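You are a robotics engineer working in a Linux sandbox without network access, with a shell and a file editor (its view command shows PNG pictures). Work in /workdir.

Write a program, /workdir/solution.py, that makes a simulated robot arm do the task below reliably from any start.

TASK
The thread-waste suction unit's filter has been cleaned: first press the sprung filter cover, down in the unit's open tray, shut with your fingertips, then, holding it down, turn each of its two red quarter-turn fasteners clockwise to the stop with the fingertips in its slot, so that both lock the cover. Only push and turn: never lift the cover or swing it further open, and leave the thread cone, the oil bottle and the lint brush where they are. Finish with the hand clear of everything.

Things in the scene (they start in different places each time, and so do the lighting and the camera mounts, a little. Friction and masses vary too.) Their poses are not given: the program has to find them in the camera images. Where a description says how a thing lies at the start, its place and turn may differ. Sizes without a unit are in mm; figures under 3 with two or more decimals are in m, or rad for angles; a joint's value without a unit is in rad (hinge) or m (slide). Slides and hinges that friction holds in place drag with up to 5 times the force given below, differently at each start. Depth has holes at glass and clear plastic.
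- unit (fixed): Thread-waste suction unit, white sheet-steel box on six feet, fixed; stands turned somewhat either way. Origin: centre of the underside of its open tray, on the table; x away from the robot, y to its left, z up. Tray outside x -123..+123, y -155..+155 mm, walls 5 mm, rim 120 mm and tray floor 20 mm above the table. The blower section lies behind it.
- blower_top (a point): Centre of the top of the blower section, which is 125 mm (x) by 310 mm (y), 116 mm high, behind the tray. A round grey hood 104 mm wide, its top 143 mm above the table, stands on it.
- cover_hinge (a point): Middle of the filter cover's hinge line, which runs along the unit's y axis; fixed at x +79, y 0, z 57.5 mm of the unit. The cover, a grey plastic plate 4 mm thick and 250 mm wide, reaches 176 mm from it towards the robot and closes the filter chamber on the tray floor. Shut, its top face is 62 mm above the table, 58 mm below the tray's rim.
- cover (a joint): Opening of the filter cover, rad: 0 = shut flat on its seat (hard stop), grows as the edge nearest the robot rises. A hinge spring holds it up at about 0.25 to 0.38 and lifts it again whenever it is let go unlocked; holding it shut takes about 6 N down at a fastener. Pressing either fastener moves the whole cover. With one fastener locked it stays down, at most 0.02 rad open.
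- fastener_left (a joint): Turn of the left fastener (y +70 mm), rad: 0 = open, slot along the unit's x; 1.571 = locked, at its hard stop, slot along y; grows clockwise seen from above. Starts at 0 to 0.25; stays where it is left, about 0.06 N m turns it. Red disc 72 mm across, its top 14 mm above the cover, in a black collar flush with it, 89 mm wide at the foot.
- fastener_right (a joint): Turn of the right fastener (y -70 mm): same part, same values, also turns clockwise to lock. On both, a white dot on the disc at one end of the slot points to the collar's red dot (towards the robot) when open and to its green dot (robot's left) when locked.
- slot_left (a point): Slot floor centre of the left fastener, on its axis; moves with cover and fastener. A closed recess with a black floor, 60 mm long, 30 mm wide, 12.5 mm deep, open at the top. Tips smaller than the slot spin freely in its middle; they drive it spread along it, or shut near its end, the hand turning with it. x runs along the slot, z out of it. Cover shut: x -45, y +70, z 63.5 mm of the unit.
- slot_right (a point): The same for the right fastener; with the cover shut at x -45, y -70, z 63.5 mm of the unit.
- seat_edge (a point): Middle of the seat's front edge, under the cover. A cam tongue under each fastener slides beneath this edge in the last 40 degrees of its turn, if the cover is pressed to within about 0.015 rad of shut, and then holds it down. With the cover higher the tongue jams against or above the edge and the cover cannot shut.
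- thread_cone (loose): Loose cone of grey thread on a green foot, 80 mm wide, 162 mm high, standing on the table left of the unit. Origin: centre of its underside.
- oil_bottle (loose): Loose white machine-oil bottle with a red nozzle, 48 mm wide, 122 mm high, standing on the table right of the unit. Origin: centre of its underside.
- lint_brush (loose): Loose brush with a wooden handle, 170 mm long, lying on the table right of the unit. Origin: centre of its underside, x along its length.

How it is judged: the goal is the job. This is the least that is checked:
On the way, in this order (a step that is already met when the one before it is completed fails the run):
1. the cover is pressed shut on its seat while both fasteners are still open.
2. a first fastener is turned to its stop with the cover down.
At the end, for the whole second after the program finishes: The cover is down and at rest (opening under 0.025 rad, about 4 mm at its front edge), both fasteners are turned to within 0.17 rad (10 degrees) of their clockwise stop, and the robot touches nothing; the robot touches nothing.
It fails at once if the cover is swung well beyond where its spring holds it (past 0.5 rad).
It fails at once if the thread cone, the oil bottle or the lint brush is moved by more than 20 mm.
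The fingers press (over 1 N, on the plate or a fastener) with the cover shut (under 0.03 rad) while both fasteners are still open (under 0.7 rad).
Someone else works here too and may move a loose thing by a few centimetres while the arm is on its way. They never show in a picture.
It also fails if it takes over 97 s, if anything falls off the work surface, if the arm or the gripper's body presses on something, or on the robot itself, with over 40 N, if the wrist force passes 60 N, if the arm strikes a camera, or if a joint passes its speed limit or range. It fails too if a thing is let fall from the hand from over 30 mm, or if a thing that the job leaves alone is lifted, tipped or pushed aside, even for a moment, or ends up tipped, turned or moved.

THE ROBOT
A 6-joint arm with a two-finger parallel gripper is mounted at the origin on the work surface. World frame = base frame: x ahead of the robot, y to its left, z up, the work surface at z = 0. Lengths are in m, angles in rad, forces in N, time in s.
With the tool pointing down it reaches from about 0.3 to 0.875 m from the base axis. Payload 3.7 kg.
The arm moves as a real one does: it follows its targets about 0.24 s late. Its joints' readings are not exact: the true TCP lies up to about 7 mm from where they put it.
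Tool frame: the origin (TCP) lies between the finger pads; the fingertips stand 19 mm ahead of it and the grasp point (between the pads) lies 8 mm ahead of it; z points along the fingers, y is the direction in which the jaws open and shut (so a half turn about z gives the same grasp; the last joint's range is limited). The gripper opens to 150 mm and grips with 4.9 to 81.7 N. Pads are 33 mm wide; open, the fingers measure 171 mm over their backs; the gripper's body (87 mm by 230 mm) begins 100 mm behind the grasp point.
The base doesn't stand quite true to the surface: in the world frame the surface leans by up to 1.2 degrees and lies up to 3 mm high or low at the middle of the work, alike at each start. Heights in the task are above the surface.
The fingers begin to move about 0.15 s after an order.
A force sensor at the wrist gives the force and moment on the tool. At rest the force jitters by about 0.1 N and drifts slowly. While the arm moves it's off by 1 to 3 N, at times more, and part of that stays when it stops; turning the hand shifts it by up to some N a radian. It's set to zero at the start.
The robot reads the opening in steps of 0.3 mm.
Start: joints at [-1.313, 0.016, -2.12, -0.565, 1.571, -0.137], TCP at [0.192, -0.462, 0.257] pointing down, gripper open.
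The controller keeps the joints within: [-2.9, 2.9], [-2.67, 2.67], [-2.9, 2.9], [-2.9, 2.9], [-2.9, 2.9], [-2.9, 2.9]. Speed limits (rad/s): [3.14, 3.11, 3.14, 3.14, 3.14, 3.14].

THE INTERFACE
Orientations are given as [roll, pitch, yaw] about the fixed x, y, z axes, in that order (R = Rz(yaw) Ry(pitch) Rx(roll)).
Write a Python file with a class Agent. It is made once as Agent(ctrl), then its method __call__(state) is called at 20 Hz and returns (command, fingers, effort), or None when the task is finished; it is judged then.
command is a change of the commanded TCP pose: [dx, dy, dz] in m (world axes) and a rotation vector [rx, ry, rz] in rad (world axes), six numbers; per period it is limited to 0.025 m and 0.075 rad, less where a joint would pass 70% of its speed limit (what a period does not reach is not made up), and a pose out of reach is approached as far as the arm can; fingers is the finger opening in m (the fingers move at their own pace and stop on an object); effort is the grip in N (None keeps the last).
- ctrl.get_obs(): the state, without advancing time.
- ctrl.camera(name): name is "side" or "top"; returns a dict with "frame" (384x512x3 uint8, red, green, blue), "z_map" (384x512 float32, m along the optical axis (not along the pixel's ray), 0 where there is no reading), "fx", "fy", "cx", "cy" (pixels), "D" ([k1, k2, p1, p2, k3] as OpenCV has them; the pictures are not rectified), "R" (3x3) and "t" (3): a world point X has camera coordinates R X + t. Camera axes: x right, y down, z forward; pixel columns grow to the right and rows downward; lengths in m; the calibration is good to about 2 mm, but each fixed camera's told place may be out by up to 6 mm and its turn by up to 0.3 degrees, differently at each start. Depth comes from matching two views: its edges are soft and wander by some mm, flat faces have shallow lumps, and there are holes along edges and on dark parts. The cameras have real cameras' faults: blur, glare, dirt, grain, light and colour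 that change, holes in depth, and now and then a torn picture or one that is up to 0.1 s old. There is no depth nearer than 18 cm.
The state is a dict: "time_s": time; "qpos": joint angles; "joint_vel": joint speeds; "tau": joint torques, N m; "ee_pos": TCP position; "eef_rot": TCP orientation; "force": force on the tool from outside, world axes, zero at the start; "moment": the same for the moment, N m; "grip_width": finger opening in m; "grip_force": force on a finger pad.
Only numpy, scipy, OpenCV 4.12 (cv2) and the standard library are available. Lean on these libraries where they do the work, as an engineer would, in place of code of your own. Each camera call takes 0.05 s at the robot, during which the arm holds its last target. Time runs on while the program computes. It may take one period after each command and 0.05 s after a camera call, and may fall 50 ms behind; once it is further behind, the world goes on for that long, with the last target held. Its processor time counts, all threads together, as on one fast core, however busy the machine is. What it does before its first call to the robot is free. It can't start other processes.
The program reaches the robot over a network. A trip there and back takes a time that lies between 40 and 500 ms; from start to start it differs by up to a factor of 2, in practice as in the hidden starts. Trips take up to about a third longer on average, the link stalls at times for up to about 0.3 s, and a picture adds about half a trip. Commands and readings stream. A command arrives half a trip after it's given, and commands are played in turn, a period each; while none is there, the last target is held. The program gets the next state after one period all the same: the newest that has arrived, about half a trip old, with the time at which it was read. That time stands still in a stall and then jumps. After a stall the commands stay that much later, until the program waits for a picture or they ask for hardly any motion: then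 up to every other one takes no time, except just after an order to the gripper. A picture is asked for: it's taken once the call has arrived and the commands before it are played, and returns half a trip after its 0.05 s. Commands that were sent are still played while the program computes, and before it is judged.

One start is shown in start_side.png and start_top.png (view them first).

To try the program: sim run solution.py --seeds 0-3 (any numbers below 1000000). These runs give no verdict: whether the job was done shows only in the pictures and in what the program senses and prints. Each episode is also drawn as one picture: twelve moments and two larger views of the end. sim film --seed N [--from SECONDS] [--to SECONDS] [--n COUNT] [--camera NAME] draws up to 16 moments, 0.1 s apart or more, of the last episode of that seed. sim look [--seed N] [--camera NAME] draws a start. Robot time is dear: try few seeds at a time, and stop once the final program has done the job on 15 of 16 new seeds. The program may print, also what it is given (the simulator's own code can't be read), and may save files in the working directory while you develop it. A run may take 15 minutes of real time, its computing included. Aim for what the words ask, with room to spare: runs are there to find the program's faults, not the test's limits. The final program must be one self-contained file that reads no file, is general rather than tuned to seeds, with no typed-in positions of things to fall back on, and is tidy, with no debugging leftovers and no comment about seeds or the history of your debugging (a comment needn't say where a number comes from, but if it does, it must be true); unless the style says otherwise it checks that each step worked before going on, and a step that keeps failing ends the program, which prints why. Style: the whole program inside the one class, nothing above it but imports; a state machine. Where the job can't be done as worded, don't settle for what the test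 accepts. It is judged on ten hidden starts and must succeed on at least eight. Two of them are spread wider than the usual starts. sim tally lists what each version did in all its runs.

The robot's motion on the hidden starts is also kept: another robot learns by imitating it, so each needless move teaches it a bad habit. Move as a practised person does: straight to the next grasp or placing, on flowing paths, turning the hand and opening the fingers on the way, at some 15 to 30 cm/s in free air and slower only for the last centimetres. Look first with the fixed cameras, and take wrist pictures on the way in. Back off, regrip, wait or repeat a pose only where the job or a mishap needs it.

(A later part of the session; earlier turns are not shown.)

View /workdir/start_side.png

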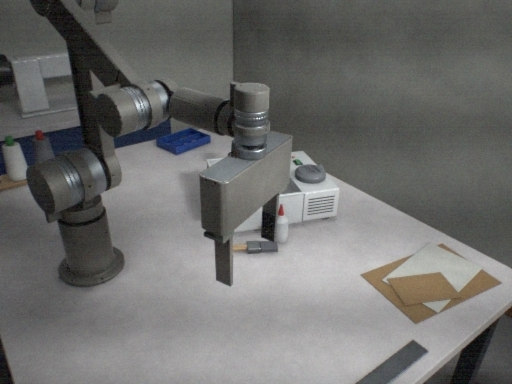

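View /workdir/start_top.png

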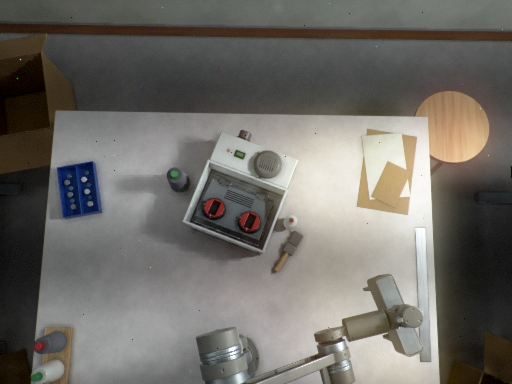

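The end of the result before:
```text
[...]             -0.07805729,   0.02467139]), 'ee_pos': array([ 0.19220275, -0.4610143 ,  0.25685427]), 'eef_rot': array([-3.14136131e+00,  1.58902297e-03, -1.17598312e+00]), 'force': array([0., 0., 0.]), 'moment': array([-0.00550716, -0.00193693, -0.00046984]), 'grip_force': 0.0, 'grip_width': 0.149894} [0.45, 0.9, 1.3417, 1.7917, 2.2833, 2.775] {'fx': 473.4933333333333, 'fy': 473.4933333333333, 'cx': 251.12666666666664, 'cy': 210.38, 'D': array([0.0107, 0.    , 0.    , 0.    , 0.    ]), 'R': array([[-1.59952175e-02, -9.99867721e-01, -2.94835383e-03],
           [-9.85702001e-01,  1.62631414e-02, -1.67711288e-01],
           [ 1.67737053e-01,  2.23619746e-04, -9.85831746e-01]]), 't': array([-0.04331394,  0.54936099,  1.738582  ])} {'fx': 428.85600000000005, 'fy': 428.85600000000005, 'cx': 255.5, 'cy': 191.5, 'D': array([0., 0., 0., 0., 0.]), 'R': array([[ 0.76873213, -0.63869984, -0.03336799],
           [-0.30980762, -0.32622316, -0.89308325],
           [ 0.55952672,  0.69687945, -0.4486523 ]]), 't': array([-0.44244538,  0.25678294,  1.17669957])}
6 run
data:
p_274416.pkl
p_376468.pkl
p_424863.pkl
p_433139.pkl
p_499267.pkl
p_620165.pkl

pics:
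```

```bash
cd /workdir; i=0; for n in 499267 274416 620165 424863 376468 433139; do mv data/p_$n.pkl data/s$i.pkl; i=$((i+1)); done
cat > v.py <<'E'
import pickle,cv2,numpy as np
rows=[]
for s in range(6):
    d=pickle.load(open(f'data/s{s}.pkl','rb'))
    c=d['top'][0]
    f=c['frame'][110:290,150:340,::-1]
    m=np.mean([k['frame'] for k in d['top']],0).astype(np.uint8)[110:290,150:340,::-1]
    v,u=np.mgrid[:384,:512]; z=c['z_map']
    P=(np.stack([(u-c['cx'])/c['fx']*z,(v-c['cy'])/c['fy']*z,z],-1)-c['t'])@c['R']
    h=cv2.applyColorMap(np.clip((P[...,2]+.02)/.18*255,0,255).astype(np.uint8),cv2.COLORMAP_TURBO); h[z==0]=0
    rows.append(np.hstack([cv2.resize(a,None,fx=3,fy=3,interpolation=cv2.INTER_CUBIC) for a in (f,m,h[110:290,150:340])]))
cv2.imwrite('a.png',np.vstack(rows[:3]));cv2.imwrite('b.png',np.vstack(rows[3:]))
E
python3 v.py
```

View /workdir/a.png

View /workdir/b.png

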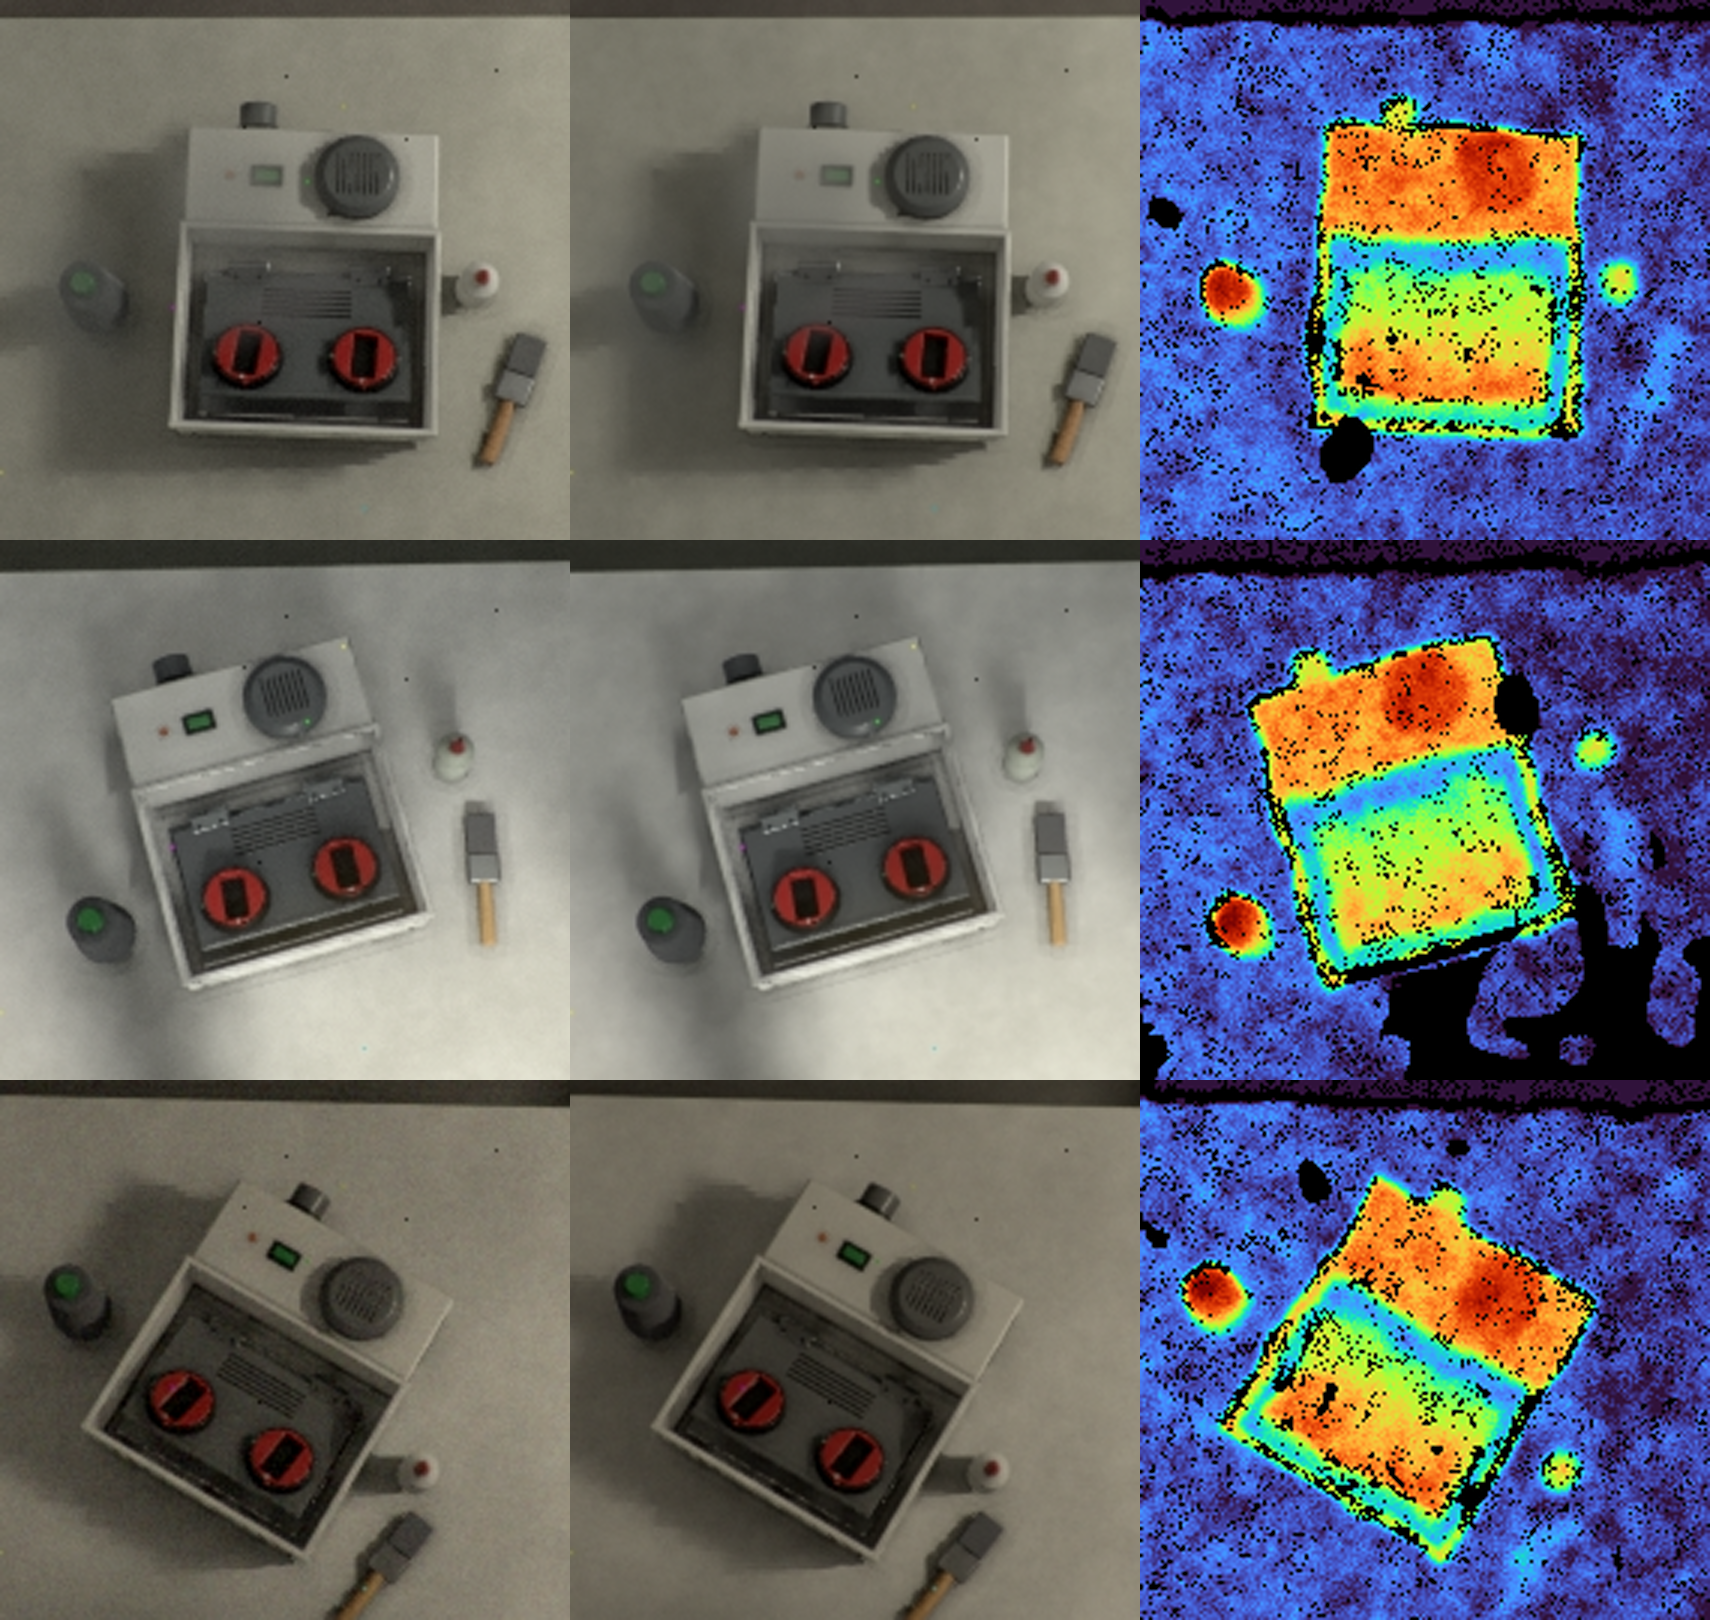

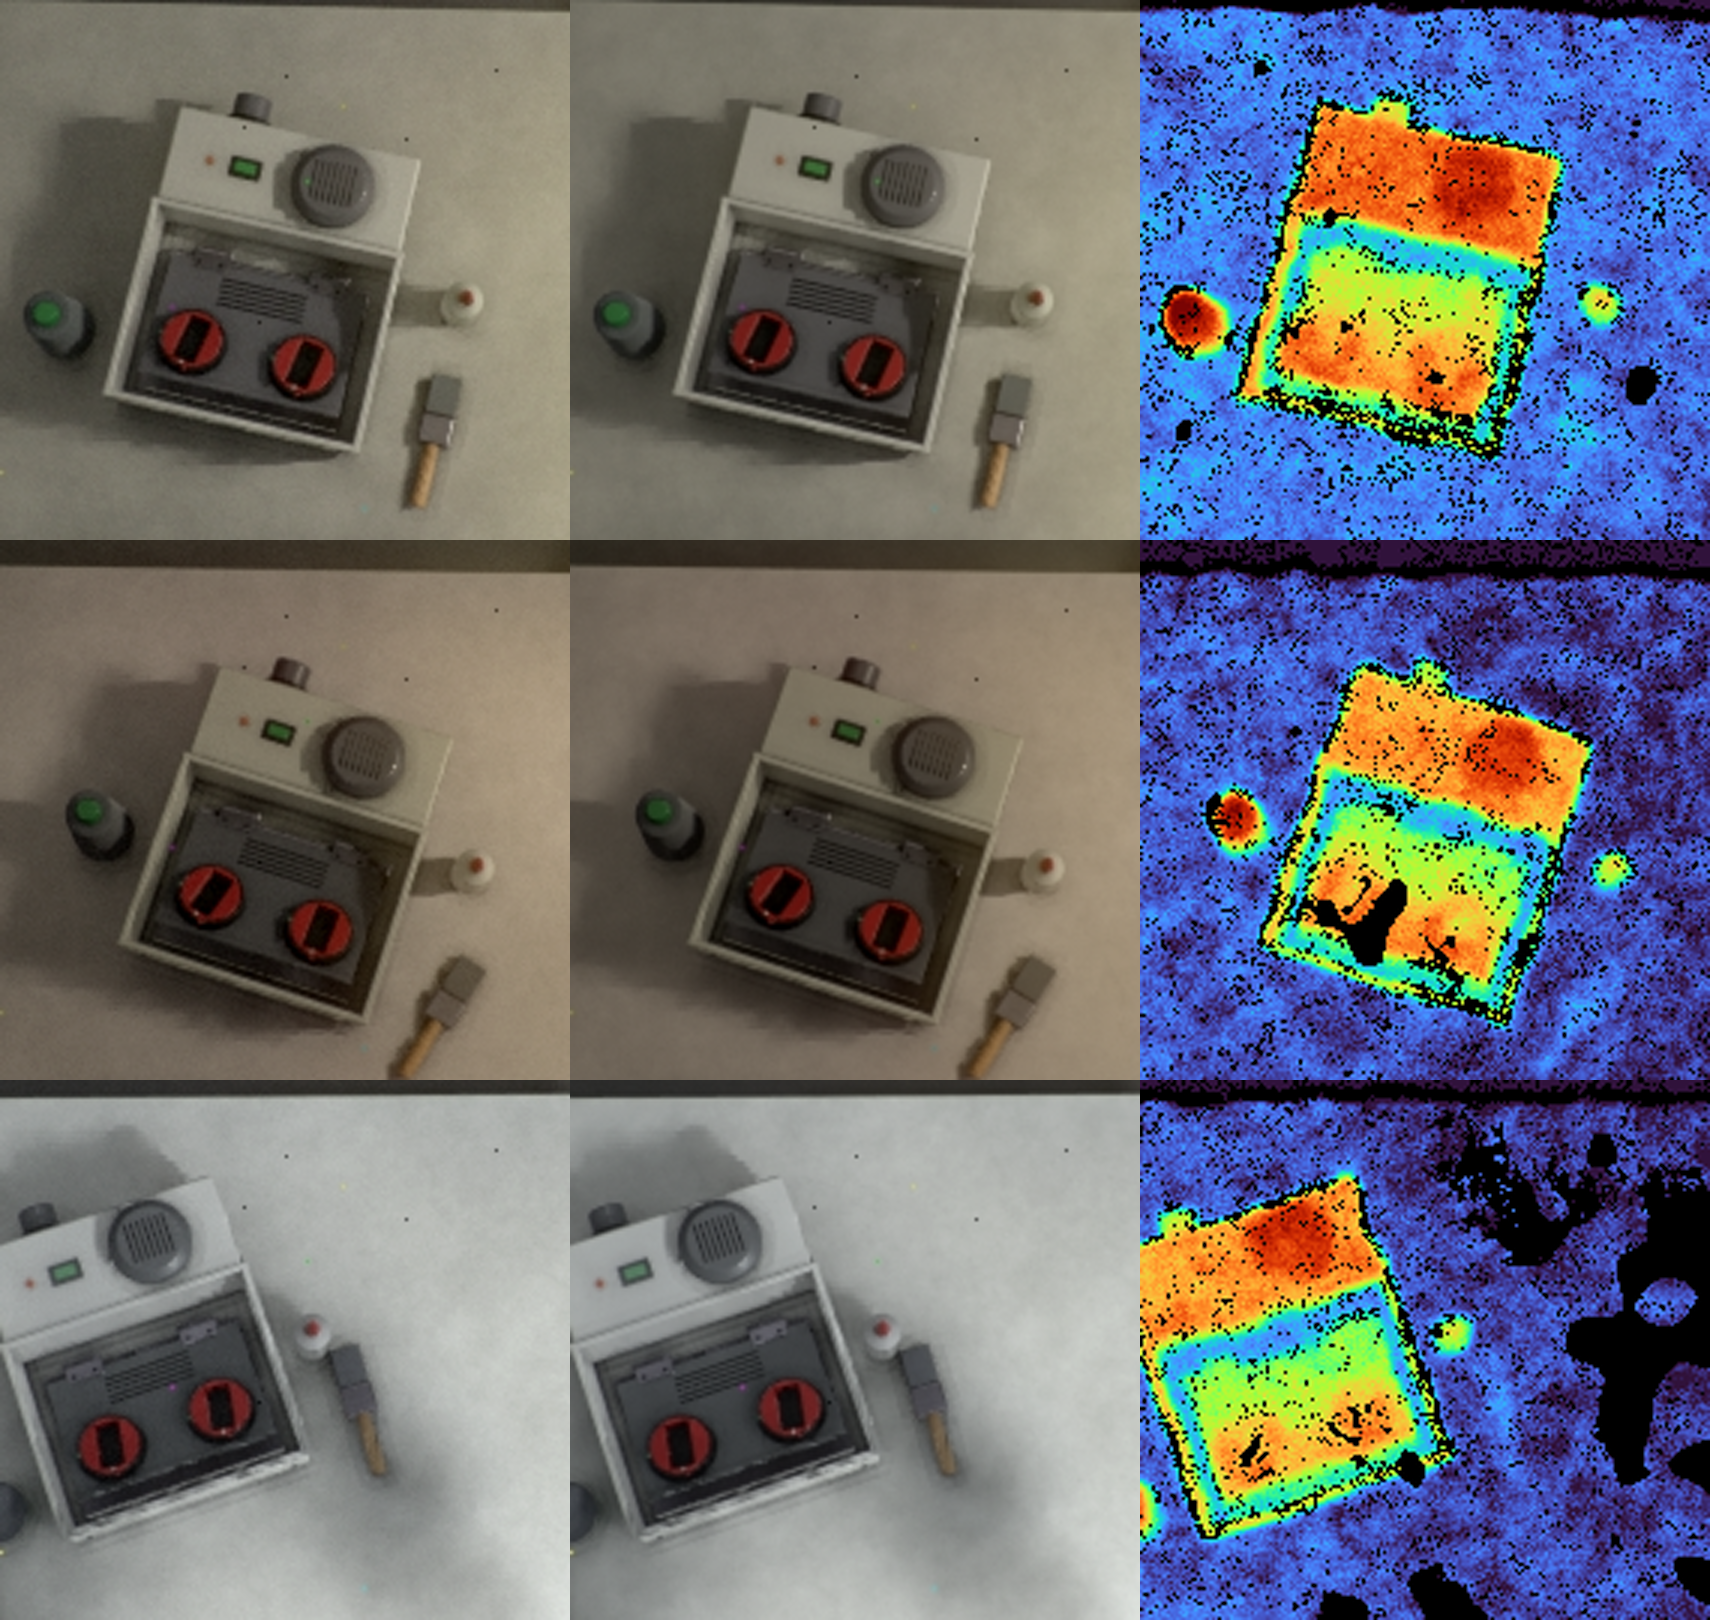

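```bash
cd /workdir; cat > util.py <<'E'
import pickle,cv2,numpy as np
from scipy.spatial.transform import Rotation as Rot
np.set_printoptions(precision=4,suppress=True,linewidth=170)
def proj(c,P):
    X=P@c['R'].T+c['t']; x=X[...,:2]/X[...,2:]; x=x*(1+c['D'][0]*(x**2).sum(-1,keepdims=True))
    return x*[c['fx'],c['fy']]+[c['cx'],c['cy']]
def cloud(c):
    v,u=np.mgrid[:384,:512]; z=c['z_map']; x=np.stack([(u-c['cx'])/c['fx'],(v-c['cy'])/c['fy']],-1); x=x/(1+c['D'][0]*(x**2).sum(-1,keepdims=True))
    P=(np.dstack([x*z[...,None],z])-c['t'])@c['R']; P[z==0]=np.nan; return P
def rect(c,o,half,res=.001,yaw=0,img=None):
    g=np.arange(-half,half+1e-9,res); a,b=np.meshgrid(-g,-g,indexing='ij')
    P=np.stack([a,b,0*a],-1)@Rot.from_euler('z',yaw).as_matrix().T+o
    uv=proj(c,P).astype(np.float32)
    return cv2.remap(c['frame'] if img is None else img,uv[...,0],uv[...,1],cv2.INTER_CUBIC)
E
cat > v.py <<'E'
from util import *
D=[pickle.load(open(f'data/s{s}.pkl','rb')) for s in range(6)]
rows=[]
for o,h in (([.1922,-.461,.47],.15),([0.02,0.03,0.02],.15),([.88,-.66,0],.15)):
    r=[rect(d['top'][0],np.array(o),h,img=np.median([k['frame'] for k in d['top']],0).astype(np.uint8)) for d in D]
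    def e(a):
        g=np.log(cv2.GaussianBlur(a.mean(2).astype(np.float32),(0,0),1.5)+10); return np.sqrt(np.hypot(cv2.Sobel(g,-1,1,0),cv2.Sobel(g,-1,0,1)))
    print([tuple(np.array(cv2.minMaxLoc(cv2.matchTemplate(e(a),e(r[0])[30:-30,30:-30],cv2.TM_CCOEFF_NORMED))[3]).__sub__(30).tolist()) for a in r])
    for a in r: cv2.drawMarker(a,(150,150),(255,0,0))
    rows.append(np.hstack(r))
rows.append(np.hstack([cv2.resize(d['side'][0]['frame'][70:310,180:300],(300,600),interpolation=cv2.INTER_CUBIC) for d in D]))
cv2.imwrite('a.png',np.vstack(rows)[...,::-1])
for d in D:
  for n in('top','side'):
    c=d[n][0];P=cloud(c).reshape(-1,3); m=(abs(P[:,2])<.04)&(P[:,0]>0)&(P[:,0]<.85)&(abs(P[:,1])<.6);Q=P[m]
    for i in range(3):
        A=np.c_[Q[:,:2]-[.5,0],np.ones(len(Q))];k=np.linalg.lstsq(A,Q[:,2])[0];r=Q[:,2]-A@k;Q=Q[abs(r)<2.5*r.std()]
    print(n,-c['R'].T@c['t'],k,r.std())
E
python3 v.py
```

View /workdir/a.png

```text
[(0, 0), (-8, 9), (1, 0), (7, 3), (-2, 6), (-3, 5)]
[(0, 0), (-4, 14), (7, 8), (22, 30), (-2, 7), (4, 14)]
[(0, 0), (-12, 12), (4, -4), (8, 0), (-4, 9), (0, 8)]
Traceback (most recent call last):
  File "/workdir/v.py", line 12, in <module>
    cv2.imwrite('a.png',np.vstack(rows)[...,::-1])
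                        ~~~~~~~~~^^^^^^
ValueError: all the input array dimensions except for the concatenation axis must match exactly, but along dimension 1, the array at index 0 has size 1806 and the array at index 3 has size 1800
```

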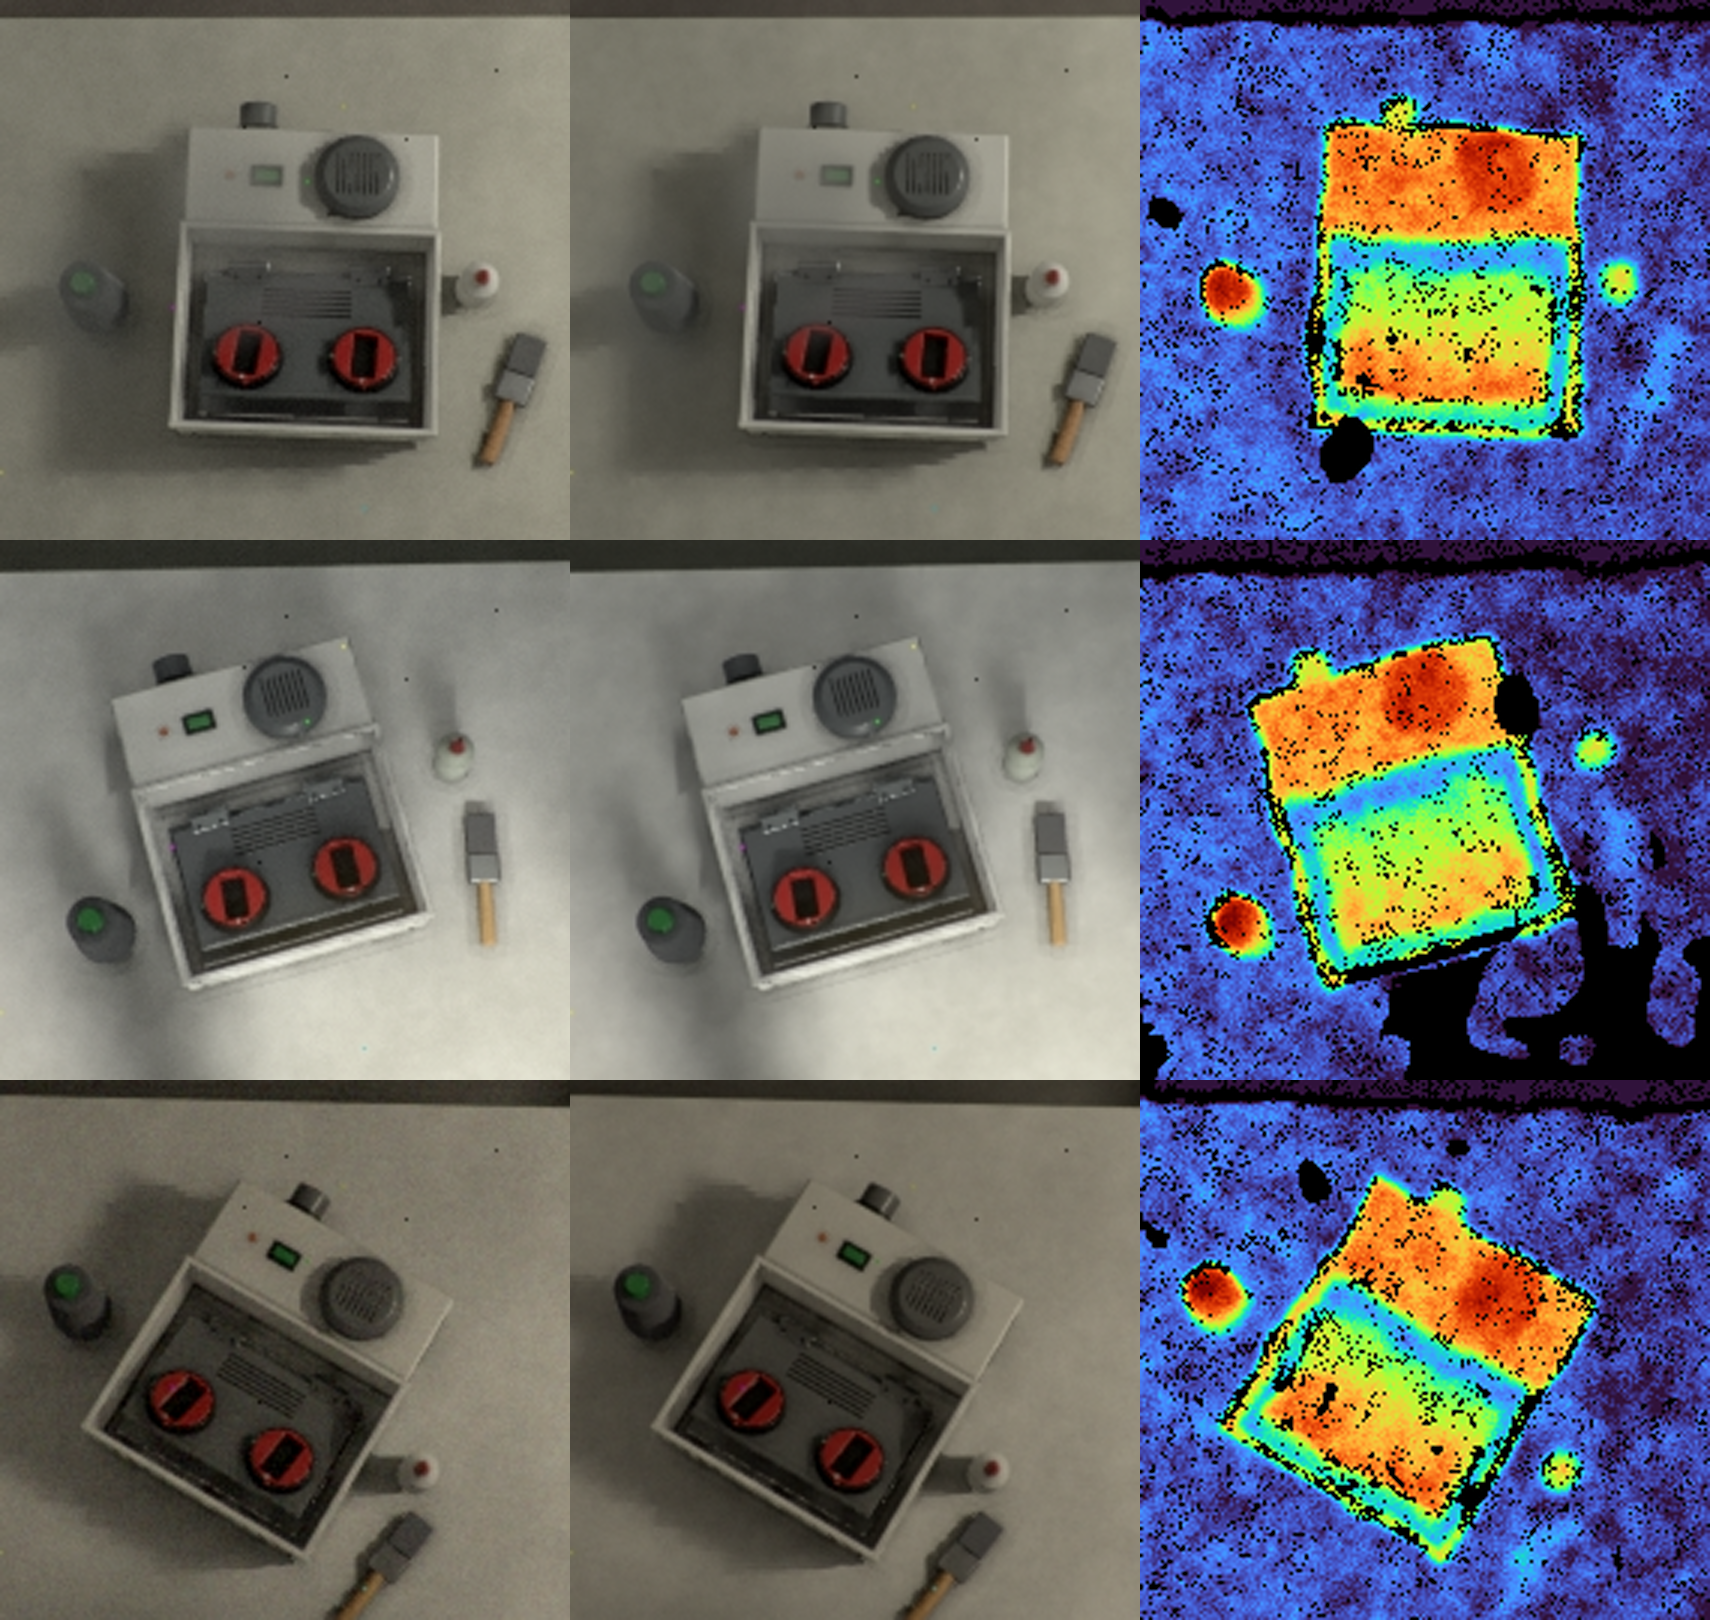

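```bash
cd /workdir; sed -i 's/(300,600)/(301,600)/' v.py; python3 v.py
```

View /workdir/a.png

```text
[(0, 0), (-8, 9), (1, 0), (7, 3), (-2, 6), (-3, 5)]
[(0, 0), (-4, 14), (7, 8), (22, 30), (-2, 7), (4, 14)]
[(0, 0), (-12, 12), (4, -4), (8, 0), (-4, 9), (0, 8)]
top [ 0.2558 -0.074   1.7942] [-0.0013  0.0138 -0.0016] 0.006708529344876204
side [-0.2203 -1.0307  0.7228] [-0.004   0.0157 -0.0007] 0.0026470560912778864
top [ 0.2374 -0.064   1.8161] [-0.0022  0.0178 -0.0055] 0.006990208294825809
side [-0.2211 -1.0162  0.7385] [-0.0023  0.0108 -0.011 ] 0.002802548479518556
top [ 0.2487 -0.0476  1.8231] [ 0.0021  0.0128 -0.0031] 0.006906321333827008
side [-0.224  -1.0134  0.7608] [0.0031 0.0142 0.0043] 0.002834215003466536
top [ 0.2628 -0.0636  1.8216] [0.0009 0.0101 0.0072] 0.006797421314013225
side [-0.2407 -1.0069  0.7239] [ 0.0022  0.007  -0.0084] 0.002694416847193906
top [ 0.24   -0.0763  1.817 ] [-0.0004  0.0137 -0.0046] 0.00690597172896276
side [-0.2057 -1.0447  0.7525] [-0.0032  0.0159 -0.0003] 0.002900967850601589
top [ 0.2492 -0.0526  1.806 ] [-0.0015  0.0142 -0.0042] 0.006981514808047852
side [-0.2387 -1.0188  0.7425] [0.0008 0.0158 0.004 ] 0.002822397800787652
```

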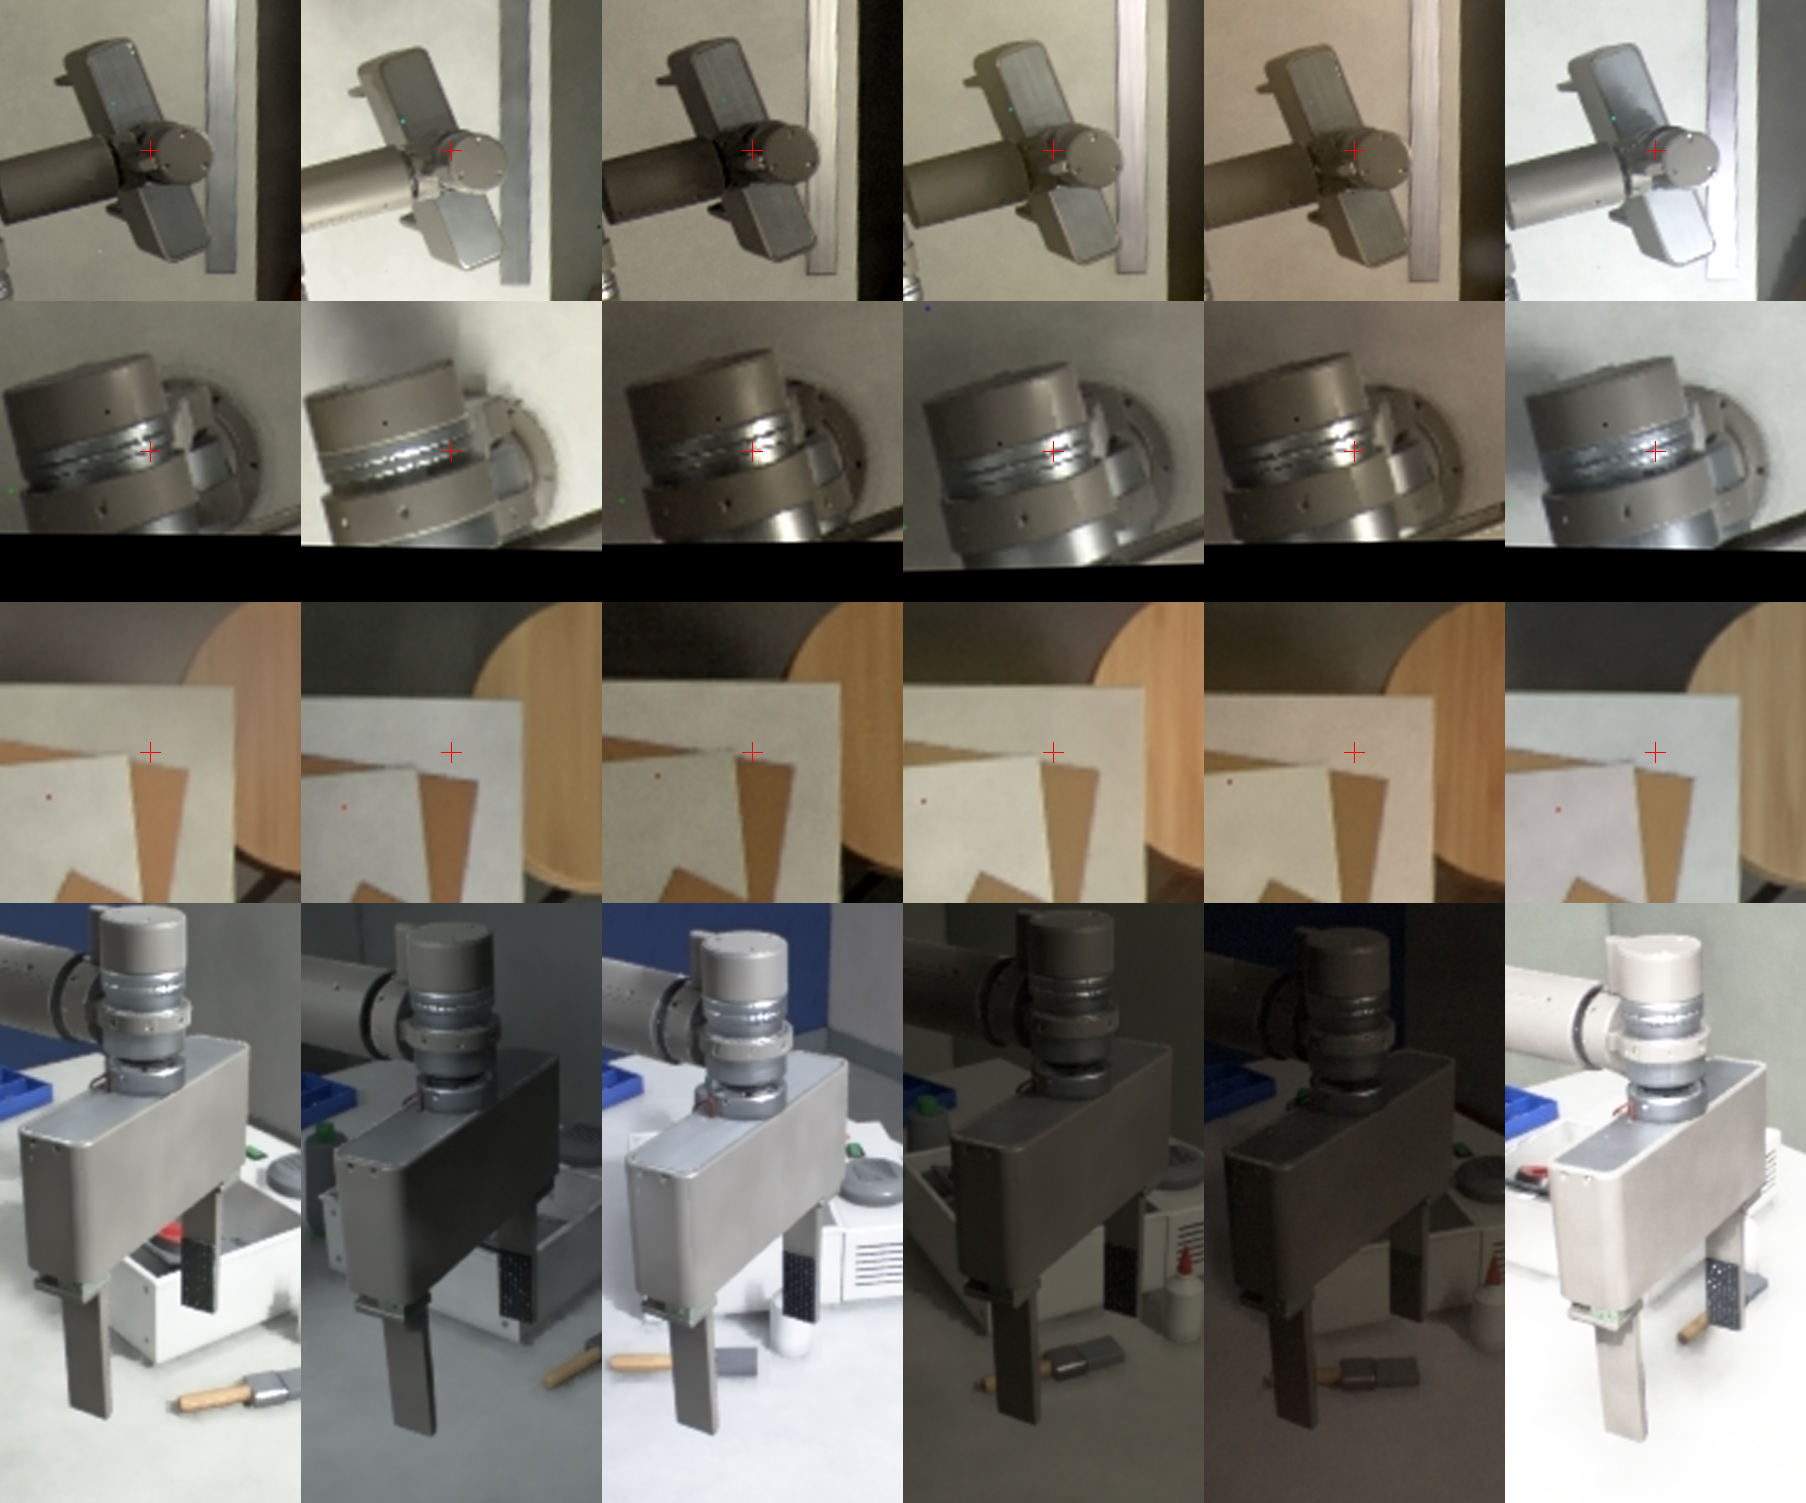

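```bash
cd /workdir; cat > per.py <<'E'
from util import *
from scipy.optimize import least_squares
from scipy.special import expit
import itertools,time
def rays(c,uv):
    K=np.array([[c['fx'],0,c['cx']],[0,c['fy'],c['cy']],[0,0,1]])
    x=cv2.undistortPoints(np.asarray(uv,float).reshape(-1,1,2),K,c['D'])[:,0]
    return -c['R'].T@c['t'],np.c_[x,np.ones(len(x))]@c['R']
def onplane(c,uv,p,n=np.array([0,0,1.])):
    o,d=rays(c,uv); return o+d*(((p-o)@n)/(d@n))[:,None]
def coarse(c,z=.115):
    f=cv2.GaussianBlur(c['frame'].astype(np.float32),(0,0),.7)
    red=(f[...,0]-f[...,1:].max(2))/(f[...,0]+15)
    m=cv2.morphologyEx((red>.33).astype(np.uint8),cv2.MORPH_CLOSE,cv2.getStructuringElement(cv2.MORPH_ELLIPSE,(11,11)))
    C=[]
    for k in cv2.findContours(m,cv2.RETR_EXTERNAL,cv2.CHAIN_APPROX_NONE)[0]:
        P=onplane(c,k[:,0],np.array([0,0,z])); ce,r=cv2.minEnclosingCircle((P[:,:2]*1000).astype(np.float32))
        if 26<r<48: C.append(np.array(ce)/1000)
    a,b=min(itertools.combinations(C,2),key=lambda p:abs(np.linalg.norm(p[0]-p[1])-.14))
    return (a,b) if a[1]>b[1] else (b,a)
def disc(c,p,yaw,th,show=None):
    R=Rot.from_euler('ZY',[yaw,th]).as_matrix()
    u0,v0=np.round(proj(c,p)).astype(int); v,u=np.mgrid[v0-15:v0+16,u0-15:u0+16]
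    f=c['frame'][v,u].astype(float); y=(f[...,0]-f[...,1:].mean(-1)).ravel()
    L=((onplane(c,np.c_[u.ravel(),v.ravel()],p,R[:,2])-p)@R)[:,:2]*1000
    def model(k):
        q=L-k[:2]; a=q@[np.cos(k[2]),-np.sin(k[2])]; b=q@[np.sin(k[2]),np.cos(k[2])]; s=k[3]
        m=expit((k[4]-np.hypot(a,b))/s)*(1-expit((30-abs(a))/s)*expit((15-abs(b))/s))
        A=np.c_[m,m*q[:,0],m*q[:,1],np.ones(len(m))]; return A@np.linalg.lstsq(A,y)[0]
    k0=min(([0,0,a,1.5,36] for a in np.arange(-.4,2.7,.2)),key=lambda k:((model(k)-y)**2).sum())
    r=least_squares(lambda k:model(k)-y,k0)
    if show is not None: show.append(np.vstack([y.reshape(31,31),model(r.x).reshape(31,31),r.fun.reshape(31,31)+50]))
    return p+R[:,:2]@r.x[:2]/1000,r.x[2:],1-r.fun.var()/y.var()
def find(c,th=.31,z=.115,show=None):
    a,b=coarse(c,z); yaw=np.arctan2(b[0]-a[0],a[1]-b[1])
    A=disc(c,np.r_[a,z],yaw,th,show);B=disc(c,np.r_[b,z],yaw,th,show)
    y2=np.arctan2(B[0][0]-A[0][0],A[0][1]-B[0][1])
    return A[0],B[0],y2,A[1][0]+y2-yaw,B[1][0]+y2-yaw,np.r_[np.linalg.norm(A[0]-B[0]),A[1][1:],B[1][1:],A[2],B[2]]
if __name__=='__main__':
  sh=[]
  for s in range(6):
    d=pickle.load(open(f'data/s{s}.pkl','rb'))
    for i,c in enumerate(d['top']):
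        t=time.time(); r=find(c,show=sh if i==0 else None); print(s,np.r_[r[0][:2],r[1][:2],r[2:5],r[5]],round(time.time()-t,3))
  cv2.imwrite('a.png',cv2.resize(np.clip(np.hstack(sh)*2,0,255).astype(np.uint8),None,fx=4,fy=4,interpolation=0))
E
python3 per.py
```

View /workdir/a.png

```text
0 [ 0.4877  0.0138  0.4814 -0.1259 -0.0453  0.1199  0.0669  0.1398  2.8149 35.3046  2.7555 35.6117  0.9911  0.9898] 0.055
0 [ 0.4877  0.0138  0.4813 -0.1258 -0.046   0.117   0.0661  0.1398  2.8334 35.3473  2.7862 35.5989  0.9919  0.9901] 0.047
0 [ 0.4879  0.0139  0.4813 -0.1258 -0.0468  0.118   0.0661  0.1398  2.816  35.3919  2.7669 35.6055  0.9912  0.9905] 0.045
0 [ 0.4877  0.0138  0.4813 -0.1259 -0.0458  0.1163  0.065   0.1398  2.8281 35.3336  2.8024 35.5747  0.9913  0.9902] 0.045
0 [ 0.4877  0.0138  0.4814 -0.1258 -0.0455  0.1159  0.066   0.1398  2.8315 35.3258  2.7818 35.6284  0.9907  0.9902] 0.045
0 [ 0.4878  0.0138  0.4814 -0.1259 -0.0459  0.1176  0.0671  0.1398  2.8236 35.3205  2.7525 35.6185  0.9912  0.9896] 0.046
1 [ 0.4749  0.0456  0.5095 -0.089   0.2515  0.0895  0.0264  0.139   3.1491 35.8353  3.1644 35.6384  0.9708  0.9798] 0.047
1 [ 0.475   0.0457  0.5095 -0.089   0.2511  0.0904  0.0259  0.1391  3.1642 35.8123  3.1696 35.6637  0.9705  0.9795] 0.046
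1 [ 0.4749  0.0457  0.5095 -0.089   0.2514  0.0904  0.0249  0.139   3.1751 35.7823  3.1623 35.595   0.9701  0.9798] 0.047
1 [ 0.4749  0.0456  0.5095 -0.089   0.2513  0.0907  0.0256  0.139   3.1542 35.8152  3.1635 35.6609  0.9702  0.9795] 0.046
1 [ 0.4749  0.0457  0.5095 -0.089   0.251   0.0884  0.0283  0.139   3.1753 35.8103  3.1676 35.6384  0.9705  0.9801] 0.047
1 [ 0.4749  0.0457  0.5095 -0.089   0.2513  0.0892  0.0262  0.139   3.172  35.7864  3.1657 35.6568  0.97    0.98  ] 0.048
2 [ 0.5283  0.0938  0.4585 -0.0282 -0.5193  0.1697  0.0982  0.1406  2.3671 35.7508  2.3467 35.8811  0.9787  0.9815] 0.045
2 [ 0.5284  0.0939  0.4584 -0.0283 -0.5203  0.1589  0.1073  0.1408  2.4228 35.7384  2.3133 35.9713  0.9789  0.9838] 0.044
2 [ 0.5285  0.0937  0.4584 -0.0282 -0.5217  0.1724  0.1     0.1406  2.3289 35.6932  2.2553 36.0448  0.9748  0.9795] 0.043
2 [ 0.5285  0.0938  0.4585 -0.0284 -0.5202  0.1687  0.1014  0.1408  2.3413 35.7552  2.3011 35.9482  0.9761  0.9806] 0.045
2 [ 0.5284  0.0939  0.4585 -0.0282 -0.5206  0.1731  0.1063  0.1407  2.3775 35.8241  2.326  35.8673  0.9778  0.9789] 0.044
2 [ 0.5285  0.0937  0.4584 -0.0283 -0.5214  0.1716  0.0998  0.1407  2.3825 35.7972  2.3623 35.9916  0.9764  0.9831] 0.041
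3 [ 0.4806  0.1035  0.4523 -0.0332 -0.2042  0.1511  0.1674  0.1396  2.7558 35.7217  2.7834 35.7298  0.986   0.9876] 0.042
3 [ 0.4806  0.1036  0.4523 -0.0332 -0.2044  0.1537  0.1679  0.1397  2.7528 35.7607  2.7669 35.6802  0.9865  0.9871] 0.04
3 [ 0.4806  0.1036  0.4523 -0.0332 -0.2042  0.1521  0.1639  0.1397  2.7839 35.7342  2.7759 35.6871  0.9865  0.987 ] 0.041
3 [ 0.4806  0.1036  0.4523 -0.0332 -0.2046  0.1538  0.1656  0.1397  2.7898 35.7637  2.7386 35.7336  0.9872  0.9869] 0.042
3 [ 0.4805  0.1035  0.4523 -0.0332 -0.204   0.1517  0.1701  0.1396  2.7577 35.7327  2.7885 35.6496  0.9869  0.9867] 0.041
3 [ 0.4806  0.1035  0.4523 -0.0332 -0.2042  0.1526  0.1673  0.1396  2.7688 35.7334  2.8003 35.6546  0.9869  0.9867] 0.04
4 [ 0.4849  0.0793  0.4433 -0.0539 -0.3031  0.2406  0.0385  0.1395  2.5151 35.6253  2.6237 35.4989  0.9777  0.9823] 0.043
4 [ 0.4849  0.0793  0.4432 -0.0539 -0.3036  0.2394  0.0354  0.1396  2.6126 35.5245  2.696  35.4392  0.979   0.9832] 0.046
4 [ 0.4849  0.0793  0.4432 -0.0539 -0.3037  0.2413  0.0379  0.1396  2.5112 35.6429  2.6165 35.4971  0.9775  0.9816] 0.044
4 [ 0.4849  0.0793  0.4433 -0.0539 -0.3031  0.2401  0.037   0.1396  2.5005 35.6408  2.5512 35.5499  0.9768  0.9817] 0.046
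4 [ 0.4849  0.0793  0.4432 -0.0539 -0.3034  0.2414  0.0381  0.1396  2.4949 35.6654  2.5873 35.5298  0.9759  0.982 ] 0.045
4 [ 0.4849  0.0793  0.4432 -0.0539 -0.3032  0.241   0.0368  0.1396  2.6381 35.5159  2.6423 35.4537  0.9793  0.9825] 0.042
5 [ 0.4644  0.1825  0.5076  0.05    0.3153  0.1176  0.1774  0.1394  3.0474 35.7173  3.1181 35.864   0.9828  0.9819] 0.046
5 [ 0.4644  0.1825  0.5077  0.05    0.3156  0.1198  0.1803  0.1393  3.0579 35.7583  3.0988 35.8477  0.9828  0.982 ] 0.044
5 [ 0.4645  0.1825  0.5077  0.05    0.3152  0.1169  0.181   0.1394  3.0386 35.737   3.0807 35.8631  0.9823  0.982 ] 0.045
5 [ 0.4644  0.1825  0.5077  0.05    0.3157  0.1145  0.1778  0.1393  3.0368 35.7542  3.0942 35.8663  0.9824  0.9821] 0.045
5 [ 0.4645  0.1825  0.5077  0.05    0.3154  0.1167  0.1791  0.1393  3.0437 35.7375  3.0932 35.8625  0.9823  0.9819] 0.046
5 [ 0.4644  0.1824  0.5077  0.05    0.316   0.1181  0.1795  0.1393  3.0452 35.7009  3.0877 35.8448  0.9822  0.9812] 0.043
```

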